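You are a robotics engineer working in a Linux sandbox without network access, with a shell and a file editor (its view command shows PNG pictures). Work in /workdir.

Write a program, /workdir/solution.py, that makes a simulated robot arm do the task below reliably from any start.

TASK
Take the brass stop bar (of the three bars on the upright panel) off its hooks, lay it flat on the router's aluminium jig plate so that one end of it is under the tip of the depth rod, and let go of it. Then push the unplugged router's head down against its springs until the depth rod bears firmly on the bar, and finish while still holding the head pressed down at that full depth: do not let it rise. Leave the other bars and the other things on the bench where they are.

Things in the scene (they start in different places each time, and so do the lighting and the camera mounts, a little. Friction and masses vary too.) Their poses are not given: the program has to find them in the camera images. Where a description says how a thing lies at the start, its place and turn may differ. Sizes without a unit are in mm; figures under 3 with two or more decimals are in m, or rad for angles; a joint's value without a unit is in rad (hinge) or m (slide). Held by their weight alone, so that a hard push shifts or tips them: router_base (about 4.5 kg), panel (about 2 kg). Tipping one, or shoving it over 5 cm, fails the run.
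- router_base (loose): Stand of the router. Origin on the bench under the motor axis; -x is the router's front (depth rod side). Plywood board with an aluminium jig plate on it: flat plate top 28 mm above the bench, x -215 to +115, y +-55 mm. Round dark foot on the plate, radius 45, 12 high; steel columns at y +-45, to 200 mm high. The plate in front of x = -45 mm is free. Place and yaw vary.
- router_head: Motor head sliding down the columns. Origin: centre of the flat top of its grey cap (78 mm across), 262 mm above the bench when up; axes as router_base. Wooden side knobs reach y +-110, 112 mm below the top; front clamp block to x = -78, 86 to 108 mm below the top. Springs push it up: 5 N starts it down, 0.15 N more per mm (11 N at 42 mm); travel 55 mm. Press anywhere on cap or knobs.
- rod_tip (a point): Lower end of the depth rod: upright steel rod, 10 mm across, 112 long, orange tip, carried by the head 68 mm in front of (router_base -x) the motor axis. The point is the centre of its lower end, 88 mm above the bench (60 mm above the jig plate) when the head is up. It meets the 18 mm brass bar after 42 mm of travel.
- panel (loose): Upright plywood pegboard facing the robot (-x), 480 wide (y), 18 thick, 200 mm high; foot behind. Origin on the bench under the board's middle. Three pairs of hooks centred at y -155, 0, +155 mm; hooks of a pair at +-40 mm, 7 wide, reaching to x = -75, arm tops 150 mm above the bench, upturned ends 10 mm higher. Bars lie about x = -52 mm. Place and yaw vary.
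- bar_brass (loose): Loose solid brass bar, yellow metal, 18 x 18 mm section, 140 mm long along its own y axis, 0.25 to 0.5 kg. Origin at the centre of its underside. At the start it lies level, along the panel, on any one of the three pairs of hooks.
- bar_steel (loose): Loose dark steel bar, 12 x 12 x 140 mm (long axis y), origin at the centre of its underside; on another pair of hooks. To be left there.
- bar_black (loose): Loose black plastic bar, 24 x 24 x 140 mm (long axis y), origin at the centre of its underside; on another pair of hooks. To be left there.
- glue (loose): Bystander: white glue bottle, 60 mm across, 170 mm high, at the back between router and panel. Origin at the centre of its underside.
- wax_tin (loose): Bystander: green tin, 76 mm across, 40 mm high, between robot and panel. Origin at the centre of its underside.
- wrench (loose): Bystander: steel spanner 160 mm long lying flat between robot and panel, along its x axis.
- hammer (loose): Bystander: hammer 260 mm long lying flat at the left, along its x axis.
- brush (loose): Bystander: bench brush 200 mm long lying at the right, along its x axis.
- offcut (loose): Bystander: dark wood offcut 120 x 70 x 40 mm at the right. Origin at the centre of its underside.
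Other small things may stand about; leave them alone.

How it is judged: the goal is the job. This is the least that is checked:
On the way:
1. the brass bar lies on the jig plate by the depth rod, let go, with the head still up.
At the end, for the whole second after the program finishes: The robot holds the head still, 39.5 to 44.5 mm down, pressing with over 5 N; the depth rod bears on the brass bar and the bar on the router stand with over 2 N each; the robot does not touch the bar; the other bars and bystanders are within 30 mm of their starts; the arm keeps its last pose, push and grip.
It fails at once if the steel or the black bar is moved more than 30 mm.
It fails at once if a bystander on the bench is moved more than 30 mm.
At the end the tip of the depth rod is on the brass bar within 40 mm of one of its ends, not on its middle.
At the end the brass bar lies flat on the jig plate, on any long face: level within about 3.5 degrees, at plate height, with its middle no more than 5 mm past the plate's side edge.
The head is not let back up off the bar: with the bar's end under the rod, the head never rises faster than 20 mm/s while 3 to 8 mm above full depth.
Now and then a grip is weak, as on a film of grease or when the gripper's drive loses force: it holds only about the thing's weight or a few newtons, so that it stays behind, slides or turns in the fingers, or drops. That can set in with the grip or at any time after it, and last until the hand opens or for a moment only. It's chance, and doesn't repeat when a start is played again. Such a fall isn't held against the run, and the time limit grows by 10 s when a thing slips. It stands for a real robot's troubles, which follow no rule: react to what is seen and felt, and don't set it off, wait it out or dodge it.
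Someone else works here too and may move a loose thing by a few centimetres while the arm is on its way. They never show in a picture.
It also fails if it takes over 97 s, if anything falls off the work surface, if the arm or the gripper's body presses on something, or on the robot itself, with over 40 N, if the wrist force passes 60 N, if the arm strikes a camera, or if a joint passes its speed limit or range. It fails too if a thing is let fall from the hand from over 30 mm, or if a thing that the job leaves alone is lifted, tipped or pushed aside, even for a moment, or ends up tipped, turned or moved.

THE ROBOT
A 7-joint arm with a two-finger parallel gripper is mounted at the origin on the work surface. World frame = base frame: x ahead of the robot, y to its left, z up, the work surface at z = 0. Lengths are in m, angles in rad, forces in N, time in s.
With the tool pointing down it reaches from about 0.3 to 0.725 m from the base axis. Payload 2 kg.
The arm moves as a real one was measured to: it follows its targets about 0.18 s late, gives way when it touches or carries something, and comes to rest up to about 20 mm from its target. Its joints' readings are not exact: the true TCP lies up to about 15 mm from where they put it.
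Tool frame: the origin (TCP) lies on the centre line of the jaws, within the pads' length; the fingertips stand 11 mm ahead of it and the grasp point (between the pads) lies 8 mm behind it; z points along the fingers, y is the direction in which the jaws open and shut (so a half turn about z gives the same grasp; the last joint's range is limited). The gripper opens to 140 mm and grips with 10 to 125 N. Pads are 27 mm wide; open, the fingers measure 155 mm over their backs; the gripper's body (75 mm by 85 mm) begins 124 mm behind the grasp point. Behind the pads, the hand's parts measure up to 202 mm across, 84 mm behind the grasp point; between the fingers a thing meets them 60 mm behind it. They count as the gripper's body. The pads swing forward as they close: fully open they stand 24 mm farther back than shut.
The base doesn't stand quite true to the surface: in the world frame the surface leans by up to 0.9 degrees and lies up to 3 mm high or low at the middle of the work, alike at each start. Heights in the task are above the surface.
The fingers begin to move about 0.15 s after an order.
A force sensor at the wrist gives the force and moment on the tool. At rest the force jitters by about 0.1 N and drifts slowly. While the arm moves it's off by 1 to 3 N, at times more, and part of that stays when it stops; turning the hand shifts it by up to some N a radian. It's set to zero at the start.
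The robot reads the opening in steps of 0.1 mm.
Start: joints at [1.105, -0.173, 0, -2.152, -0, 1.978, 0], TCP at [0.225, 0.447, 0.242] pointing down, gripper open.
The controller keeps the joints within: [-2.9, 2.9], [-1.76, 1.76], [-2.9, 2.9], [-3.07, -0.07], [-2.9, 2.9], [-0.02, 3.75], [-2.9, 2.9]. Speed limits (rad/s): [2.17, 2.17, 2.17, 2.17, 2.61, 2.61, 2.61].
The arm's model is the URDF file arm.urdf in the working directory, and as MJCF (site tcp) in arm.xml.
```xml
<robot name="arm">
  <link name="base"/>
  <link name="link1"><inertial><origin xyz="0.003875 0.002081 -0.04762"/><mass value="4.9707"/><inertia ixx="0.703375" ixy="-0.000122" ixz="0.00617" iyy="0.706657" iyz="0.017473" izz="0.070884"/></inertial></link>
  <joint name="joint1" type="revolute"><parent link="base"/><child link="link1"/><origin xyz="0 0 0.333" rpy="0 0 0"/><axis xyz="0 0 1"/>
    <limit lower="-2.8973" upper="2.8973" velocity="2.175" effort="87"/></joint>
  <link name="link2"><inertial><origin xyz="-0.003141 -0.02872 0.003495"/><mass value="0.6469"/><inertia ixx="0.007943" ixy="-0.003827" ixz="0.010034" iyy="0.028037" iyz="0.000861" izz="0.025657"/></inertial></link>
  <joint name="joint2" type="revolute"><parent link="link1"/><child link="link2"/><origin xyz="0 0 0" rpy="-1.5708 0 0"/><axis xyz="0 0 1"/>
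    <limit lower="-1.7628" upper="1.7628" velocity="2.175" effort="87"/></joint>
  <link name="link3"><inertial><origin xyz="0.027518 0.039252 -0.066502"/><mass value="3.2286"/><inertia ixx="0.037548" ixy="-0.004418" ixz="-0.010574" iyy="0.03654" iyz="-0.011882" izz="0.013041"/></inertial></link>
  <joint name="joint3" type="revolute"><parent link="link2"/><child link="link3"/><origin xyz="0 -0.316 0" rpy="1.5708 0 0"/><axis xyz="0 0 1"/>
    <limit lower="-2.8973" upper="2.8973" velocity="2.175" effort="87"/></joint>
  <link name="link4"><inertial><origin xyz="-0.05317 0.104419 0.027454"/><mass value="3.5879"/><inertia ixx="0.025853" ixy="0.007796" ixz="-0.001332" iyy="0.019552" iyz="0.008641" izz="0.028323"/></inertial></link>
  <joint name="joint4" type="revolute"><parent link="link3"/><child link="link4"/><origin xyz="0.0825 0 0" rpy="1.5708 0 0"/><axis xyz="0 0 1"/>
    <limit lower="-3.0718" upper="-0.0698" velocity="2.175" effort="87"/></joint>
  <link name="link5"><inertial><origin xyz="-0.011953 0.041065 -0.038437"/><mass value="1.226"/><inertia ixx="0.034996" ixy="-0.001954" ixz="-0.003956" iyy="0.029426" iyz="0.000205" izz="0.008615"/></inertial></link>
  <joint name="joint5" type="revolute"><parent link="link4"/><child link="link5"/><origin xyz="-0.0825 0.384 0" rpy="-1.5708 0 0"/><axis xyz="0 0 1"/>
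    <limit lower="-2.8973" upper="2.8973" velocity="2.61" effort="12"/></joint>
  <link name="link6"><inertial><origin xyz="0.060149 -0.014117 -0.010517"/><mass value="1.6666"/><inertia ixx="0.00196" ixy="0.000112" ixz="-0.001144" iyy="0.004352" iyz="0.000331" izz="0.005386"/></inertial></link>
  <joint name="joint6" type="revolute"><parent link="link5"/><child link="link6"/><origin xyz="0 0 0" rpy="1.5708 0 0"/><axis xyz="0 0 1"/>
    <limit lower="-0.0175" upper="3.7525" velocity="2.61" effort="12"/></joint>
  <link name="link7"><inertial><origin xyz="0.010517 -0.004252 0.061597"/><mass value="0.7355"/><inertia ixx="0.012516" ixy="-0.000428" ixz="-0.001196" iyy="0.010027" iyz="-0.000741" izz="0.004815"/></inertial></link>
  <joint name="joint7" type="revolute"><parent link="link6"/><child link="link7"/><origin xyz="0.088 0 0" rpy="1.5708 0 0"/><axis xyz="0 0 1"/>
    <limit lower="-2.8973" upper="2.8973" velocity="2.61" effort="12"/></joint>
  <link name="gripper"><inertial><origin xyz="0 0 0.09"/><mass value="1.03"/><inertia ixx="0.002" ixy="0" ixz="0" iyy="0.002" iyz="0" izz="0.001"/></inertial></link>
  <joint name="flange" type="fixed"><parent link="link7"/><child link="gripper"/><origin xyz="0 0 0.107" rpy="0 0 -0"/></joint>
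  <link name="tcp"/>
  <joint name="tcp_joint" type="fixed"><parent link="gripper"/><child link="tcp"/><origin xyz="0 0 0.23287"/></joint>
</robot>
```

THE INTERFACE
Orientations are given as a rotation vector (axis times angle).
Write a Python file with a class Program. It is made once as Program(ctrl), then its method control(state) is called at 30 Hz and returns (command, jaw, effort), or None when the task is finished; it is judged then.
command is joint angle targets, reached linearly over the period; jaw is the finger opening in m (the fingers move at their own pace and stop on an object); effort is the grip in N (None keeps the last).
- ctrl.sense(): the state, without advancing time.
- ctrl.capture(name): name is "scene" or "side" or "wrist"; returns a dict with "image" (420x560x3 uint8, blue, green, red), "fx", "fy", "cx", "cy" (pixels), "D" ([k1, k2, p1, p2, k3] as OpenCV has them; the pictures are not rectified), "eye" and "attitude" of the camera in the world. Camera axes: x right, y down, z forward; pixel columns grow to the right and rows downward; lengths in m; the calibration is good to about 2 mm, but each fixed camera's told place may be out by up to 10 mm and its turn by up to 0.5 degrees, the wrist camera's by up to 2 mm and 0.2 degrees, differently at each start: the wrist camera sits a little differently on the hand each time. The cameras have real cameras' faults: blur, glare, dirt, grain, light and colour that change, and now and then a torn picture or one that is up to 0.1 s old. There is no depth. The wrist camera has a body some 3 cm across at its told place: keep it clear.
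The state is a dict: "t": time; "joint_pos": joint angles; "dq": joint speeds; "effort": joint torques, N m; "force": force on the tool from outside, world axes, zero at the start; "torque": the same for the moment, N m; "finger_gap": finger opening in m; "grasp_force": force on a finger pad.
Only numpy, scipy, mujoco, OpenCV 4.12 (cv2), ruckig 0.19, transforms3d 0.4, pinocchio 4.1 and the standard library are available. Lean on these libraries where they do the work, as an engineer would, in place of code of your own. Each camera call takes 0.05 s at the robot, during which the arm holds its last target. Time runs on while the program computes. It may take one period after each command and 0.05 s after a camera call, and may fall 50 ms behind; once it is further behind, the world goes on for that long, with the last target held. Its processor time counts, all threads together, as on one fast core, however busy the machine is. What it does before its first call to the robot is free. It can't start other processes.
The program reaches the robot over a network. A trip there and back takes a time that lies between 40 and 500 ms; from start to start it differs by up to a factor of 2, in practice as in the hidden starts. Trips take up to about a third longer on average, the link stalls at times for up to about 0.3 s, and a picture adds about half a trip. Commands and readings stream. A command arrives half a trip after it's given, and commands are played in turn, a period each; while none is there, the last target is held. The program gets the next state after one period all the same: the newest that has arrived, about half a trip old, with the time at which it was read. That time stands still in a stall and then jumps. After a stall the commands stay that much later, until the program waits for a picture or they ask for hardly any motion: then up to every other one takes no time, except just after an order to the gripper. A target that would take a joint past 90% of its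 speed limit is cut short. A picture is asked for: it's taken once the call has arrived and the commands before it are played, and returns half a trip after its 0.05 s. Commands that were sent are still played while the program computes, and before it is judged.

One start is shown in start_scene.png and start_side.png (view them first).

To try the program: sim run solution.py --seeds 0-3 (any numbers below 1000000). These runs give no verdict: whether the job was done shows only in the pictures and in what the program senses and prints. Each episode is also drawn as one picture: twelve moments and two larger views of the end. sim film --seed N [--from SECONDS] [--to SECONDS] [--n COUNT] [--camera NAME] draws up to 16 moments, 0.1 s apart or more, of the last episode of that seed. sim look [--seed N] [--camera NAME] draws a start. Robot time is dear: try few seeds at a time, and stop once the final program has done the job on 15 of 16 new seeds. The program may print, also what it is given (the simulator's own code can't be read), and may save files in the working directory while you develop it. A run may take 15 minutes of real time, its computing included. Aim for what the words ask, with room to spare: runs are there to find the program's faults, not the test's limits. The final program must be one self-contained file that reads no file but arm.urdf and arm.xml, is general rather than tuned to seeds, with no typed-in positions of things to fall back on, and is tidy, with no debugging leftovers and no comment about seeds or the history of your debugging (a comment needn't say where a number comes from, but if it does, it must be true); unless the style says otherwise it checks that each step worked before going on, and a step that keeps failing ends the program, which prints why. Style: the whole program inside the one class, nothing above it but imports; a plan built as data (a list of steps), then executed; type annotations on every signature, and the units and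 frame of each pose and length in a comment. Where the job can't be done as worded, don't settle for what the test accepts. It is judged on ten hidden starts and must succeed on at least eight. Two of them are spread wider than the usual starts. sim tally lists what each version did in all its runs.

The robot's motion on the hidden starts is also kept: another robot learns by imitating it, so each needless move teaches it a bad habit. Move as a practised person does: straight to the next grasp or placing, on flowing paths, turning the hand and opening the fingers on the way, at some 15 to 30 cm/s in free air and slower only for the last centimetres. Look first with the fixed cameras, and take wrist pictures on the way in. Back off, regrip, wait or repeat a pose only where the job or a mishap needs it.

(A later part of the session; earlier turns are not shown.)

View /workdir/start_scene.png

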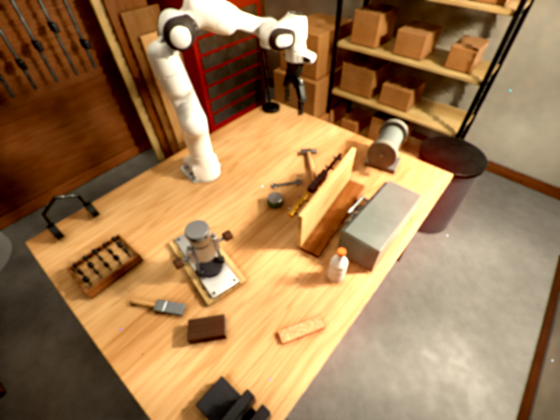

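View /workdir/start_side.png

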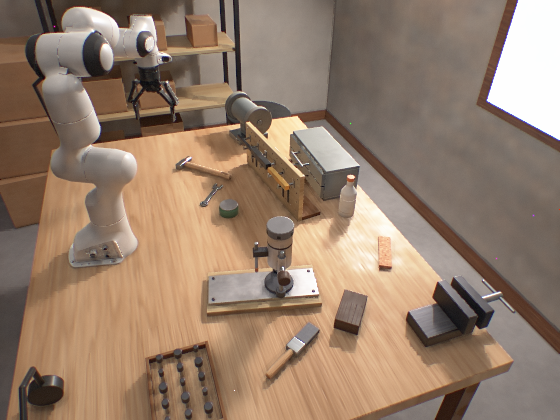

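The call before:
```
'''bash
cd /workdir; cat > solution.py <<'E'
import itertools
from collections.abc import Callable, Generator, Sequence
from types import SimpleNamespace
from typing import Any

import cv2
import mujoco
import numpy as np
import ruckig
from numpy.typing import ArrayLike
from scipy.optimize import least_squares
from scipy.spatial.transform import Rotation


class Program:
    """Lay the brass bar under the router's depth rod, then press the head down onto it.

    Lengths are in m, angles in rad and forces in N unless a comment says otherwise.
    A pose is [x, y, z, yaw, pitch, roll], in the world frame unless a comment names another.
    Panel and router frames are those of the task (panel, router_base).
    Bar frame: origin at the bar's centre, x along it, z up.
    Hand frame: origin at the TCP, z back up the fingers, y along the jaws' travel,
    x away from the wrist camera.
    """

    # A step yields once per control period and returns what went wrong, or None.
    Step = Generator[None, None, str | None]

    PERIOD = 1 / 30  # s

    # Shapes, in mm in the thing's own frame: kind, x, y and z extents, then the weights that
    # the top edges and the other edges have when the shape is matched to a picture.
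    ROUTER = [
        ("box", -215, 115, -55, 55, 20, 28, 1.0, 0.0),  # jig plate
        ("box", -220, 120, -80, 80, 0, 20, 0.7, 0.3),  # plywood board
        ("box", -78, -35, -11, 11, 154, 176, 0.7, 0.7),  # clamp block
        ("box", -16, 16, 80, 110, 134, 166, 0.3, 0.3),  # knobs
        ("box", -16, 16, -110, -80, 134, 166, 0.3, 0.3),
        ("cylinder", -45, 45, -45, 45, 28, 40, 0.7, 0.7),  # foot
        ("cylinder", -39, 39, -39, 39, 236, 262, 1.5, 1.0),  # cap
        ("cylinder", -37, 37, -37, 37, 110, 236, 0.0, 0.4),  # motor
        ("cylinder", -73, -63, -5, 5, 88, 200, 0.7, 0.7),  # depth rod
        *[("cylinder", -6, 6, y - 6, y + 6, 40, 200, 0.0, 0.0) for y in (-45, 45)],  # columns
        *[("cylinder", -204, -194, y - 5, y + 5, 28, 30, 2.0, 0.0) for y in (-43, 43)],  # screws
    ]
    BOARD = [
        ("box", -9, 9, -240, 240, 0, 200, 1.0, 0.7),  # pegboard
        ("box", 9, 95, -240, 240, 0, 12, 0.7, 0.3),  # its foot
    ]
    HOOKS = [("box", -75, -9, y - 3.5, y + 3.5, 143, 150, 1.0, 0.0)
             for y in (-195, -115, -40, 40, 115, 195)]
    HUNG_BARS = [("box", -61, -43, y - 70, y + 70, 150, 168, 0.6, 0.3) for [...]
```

View /workdir/t.png

```text
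0 [ 0.538 -0.397 -0.596] [0.509 0.231 0.354] 0.34 0.23 [-0.028  0.083 -0.036] [-0.089  0.065  0.009] 0.61
1 [ 0.503 -0.147 -0.073] [ 0.488  0.272 -0.119] 0.32 0.39 [0.059 0.014 0.287] [0.285 0.138 0.3  ] 0.56
2 [ 0.508 -0.256 -0.543] [ 0.571  0.171 -0.542] 0.37 0.39 [-0.095 -0.076 -0.061] [0.197 0.187 0.093] 0.55
3 [ 0.545 -0.273 -0.276] [ 0.465  0.239 -0.147] 0.37 0.37 [-0.09  -0.022  0.161] [0.19  0.142 0.299] 0.55
4 [ 0.562 -0.368 -0.554] [ 0.522  0.175 -0.262] 0.34 0.37 [-0.102 -0.037 -0.029] [0.3   0.111 0.098] 0.54
5 [ 0.668 -0.244 -0.432] [0.623 0.173 0.112] 0.33 0.25 [0.026 0.262 0.01 ] [0.146 0.3   0.061] 0.54
6 [ 0.509 -0.333 -0.392] [0.529 0.162 0.168] 0.34 0.23 [0.023 0.037 0.3  ] [-0.09  -0.138 -0.127] 0.57
7 [ 0.56  -0.305 -0.473] [ 0.578  0.141 -0.154] 0.34 0.33 [0.012 0.025 0.165] [-0.032 -0.044  0.3  ] 0.51
8 [ 0.582 -0.318 -0.169] [ 0.637  0.084 -0.12 ] 0.34 0.26 [-0.097 -0.084  0.266] [ 0.108 -0.018 -0.099] 0.5
9 [ 0.521 -0.402 -0.173] [0.503 0.311 0.432] 0.37 0.3 [-0.076  0.293  0.005] [0.022 0.3   0.241] 0.52
10 [ 0.582 -0.197 -0.517] [0.636 0.221 0.081] 0.35 0.28 [0.051 0.036 0.3  ] [-0.047 -0.093  0.012] 0.51
11 [ 0.463 -0.243 -0.577] [ 0.513  0.157 -0.554] 0.29 0.36 [-0.088 -0.123 -0.113] [0.291 0.282 0.075] 0.52
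12 [ 0.625 -0.197 -0.097] [0.548 0.255 0.554] 0.37 0.29 [0.021 0.029 0.3  ] [ 0.04  -0.038  0.294] 0.5
13 [ 0.616 -0.286 -0.453] [ 0.533  0.235 -0.497] 0.4 0.44 [0.016 0.013 0.3  ] [0.086 0.097 0.143] 0.52
0.539 p0
     _refine (array([ 0.504,  0.302, -0.009,  0.318, -0.005,  0.001]), 0.7937131534882435)
     _refine (array([ 0.488,  0.178,  0.15 ,  1.889, -0.001, -0.005]), 0.7041789953131812)
[0.091 0.073 0.   ] True [-0.053 -0.113  0.159  1.571  0.    -0.   ]
0.20592308044433594
0.539 p1
     _refine (array([ 0.503,  0.3  , -0.003,  0.321, -0.008, -0.003]), 0.7737029517220921)
     _refine (array([ 0.492,  0.165,  0.156,  1.913,  0.003, -0.008]), 0.6247017769610129)
[0.092 0.019 0.   ] True [-0.052 -0.125  0.159  1.592 -0.    -0.   ]
0.18686127662658691
0.539 p2
     _refine (array([ 0.531,  0.224,  0.002,  0.32 , -0.006, -0.014]), 0.7465570053726287)
     _refine (array([ 0.473,  0.203,  0.16 ,  1.941,  0.014, -0.006]), 0.0)
[-0.107  0.     0.   ] False [-0.052  0.     0.159  1.571  0.     0.   ]
0.1523723602294922
0.539 r0
     _refine (array([ 0.551, -0.418,  0.006, -0.626, -0.001, -0.001]), 0.8961775616696742)
0.14426302909851074
0.539 r1
     _refine (array([ 0.551, -0.414,  0.006, -0.619, -0.001, -0.001]), 0.9214914893622582)
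0.14329981803894043
0.504 p0
     _refine (array([ 0.516,  0.355, -0.01 , -0.153, -0.002, -0.002]), 0.7463893381463036)
     _refine (array([ 0.45 ,  0.479,  0.149,  1.557,  0.002, -0.002]), 0.9011433661810122)
[-0.173 -0.059  0.   ] False [-0.052  0.155  0.159  1.571  0.     0.   ]
0.15764451026916504
0.504 p1
     _refine (array([ 0.515,  0.355, -0.01 , -0.153, -0.001, -0.003]), 0.7562856566913604)
     _refine (array([ 0.432,  0.333,  0.149,  1.418,  0.003, -0.001]), 0.4439844734255758)
[-0.175  0.     0.   ] False [-0.052 -0.     0.159  1.571 -0.    -0.   ]
0.16144585609436035
0.504 p2
     _refine (array([ 0.504,  0.274,  0.001, -0.149,  0.004, -0.004]), 0.8375112294392892)
     _refine (array([0.42 , 0.251, 0.16 , 1.628, 0.004, 0.004]), 0.33556335058200676)
[-0.292  0.     0.   ] False [-0.052 -0.     0.159  1.571 -0.     0.   ]
0.19076180458068848
0.504 r0
     _refine (array([ 0.509, -0.156,  0.004, -0.112, -0.001, -0.002]), 0.9443061585745539)
0.13599801063537598
0.504 r1
     _refine (array([ 0.509, -0.154,  0.004, -0.112, -0.001, -0.001]), 0.9083783279657485)
0.13866806030273438
0.508 p0
     _refine (array([ 0.618,  0.223, -0.   , -0.567, -0.009,  0.001]), 0.6699459109207041)
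     _refine (array([ 0.608,  0.362,  0.158,  1.248, -0.001, -0.009]), 0.3332560750325112)
[-0.126 -0.044  0.   ] False [-0.052  0.155  0.159  1.571  0.     0.   ]
0.1571972370147705
0.508 p1
     _refine (array([ 0.617,  0.222, -0.004, -0.565, -0.008,  0.003]), 0.632275591934226)
     _refine (array([ 0.616,  0.358,  0.154,  0.956, -0.003, -0.008]), 0.0)
[-0.156 -0.034  0.   ] False [-0.052  0.155  0.159  1.571  0.     0.   ]
0.15300869941711426
0.508 p2
     _refine (array([ 0.579,  0.153, -0.002, -0.563, -0.008,  0.   ]), 0.6886782496277186)
     _refine (array([ 0.524,  0.214,  0.156,  1.176, -0.   , -0.008]), 0.4930349911487017)
[-0.171  0.     0.   ] False [-0.052 -0.     0.159  1.571  0.     0.   ]
0.1592090129852295
0.508 r0
     _refine (array([ 0.511, -0.278,  0.005, -0.587, -0.001, -0.002]), 0.9391225857646213)
0.1364576816558838
0.508 r1
     _refine (array([ 0.511, -0.276,  0.005, -0.585, -0.   , -0.001]), 0.9282998064575254)
0.14134001731872559
```

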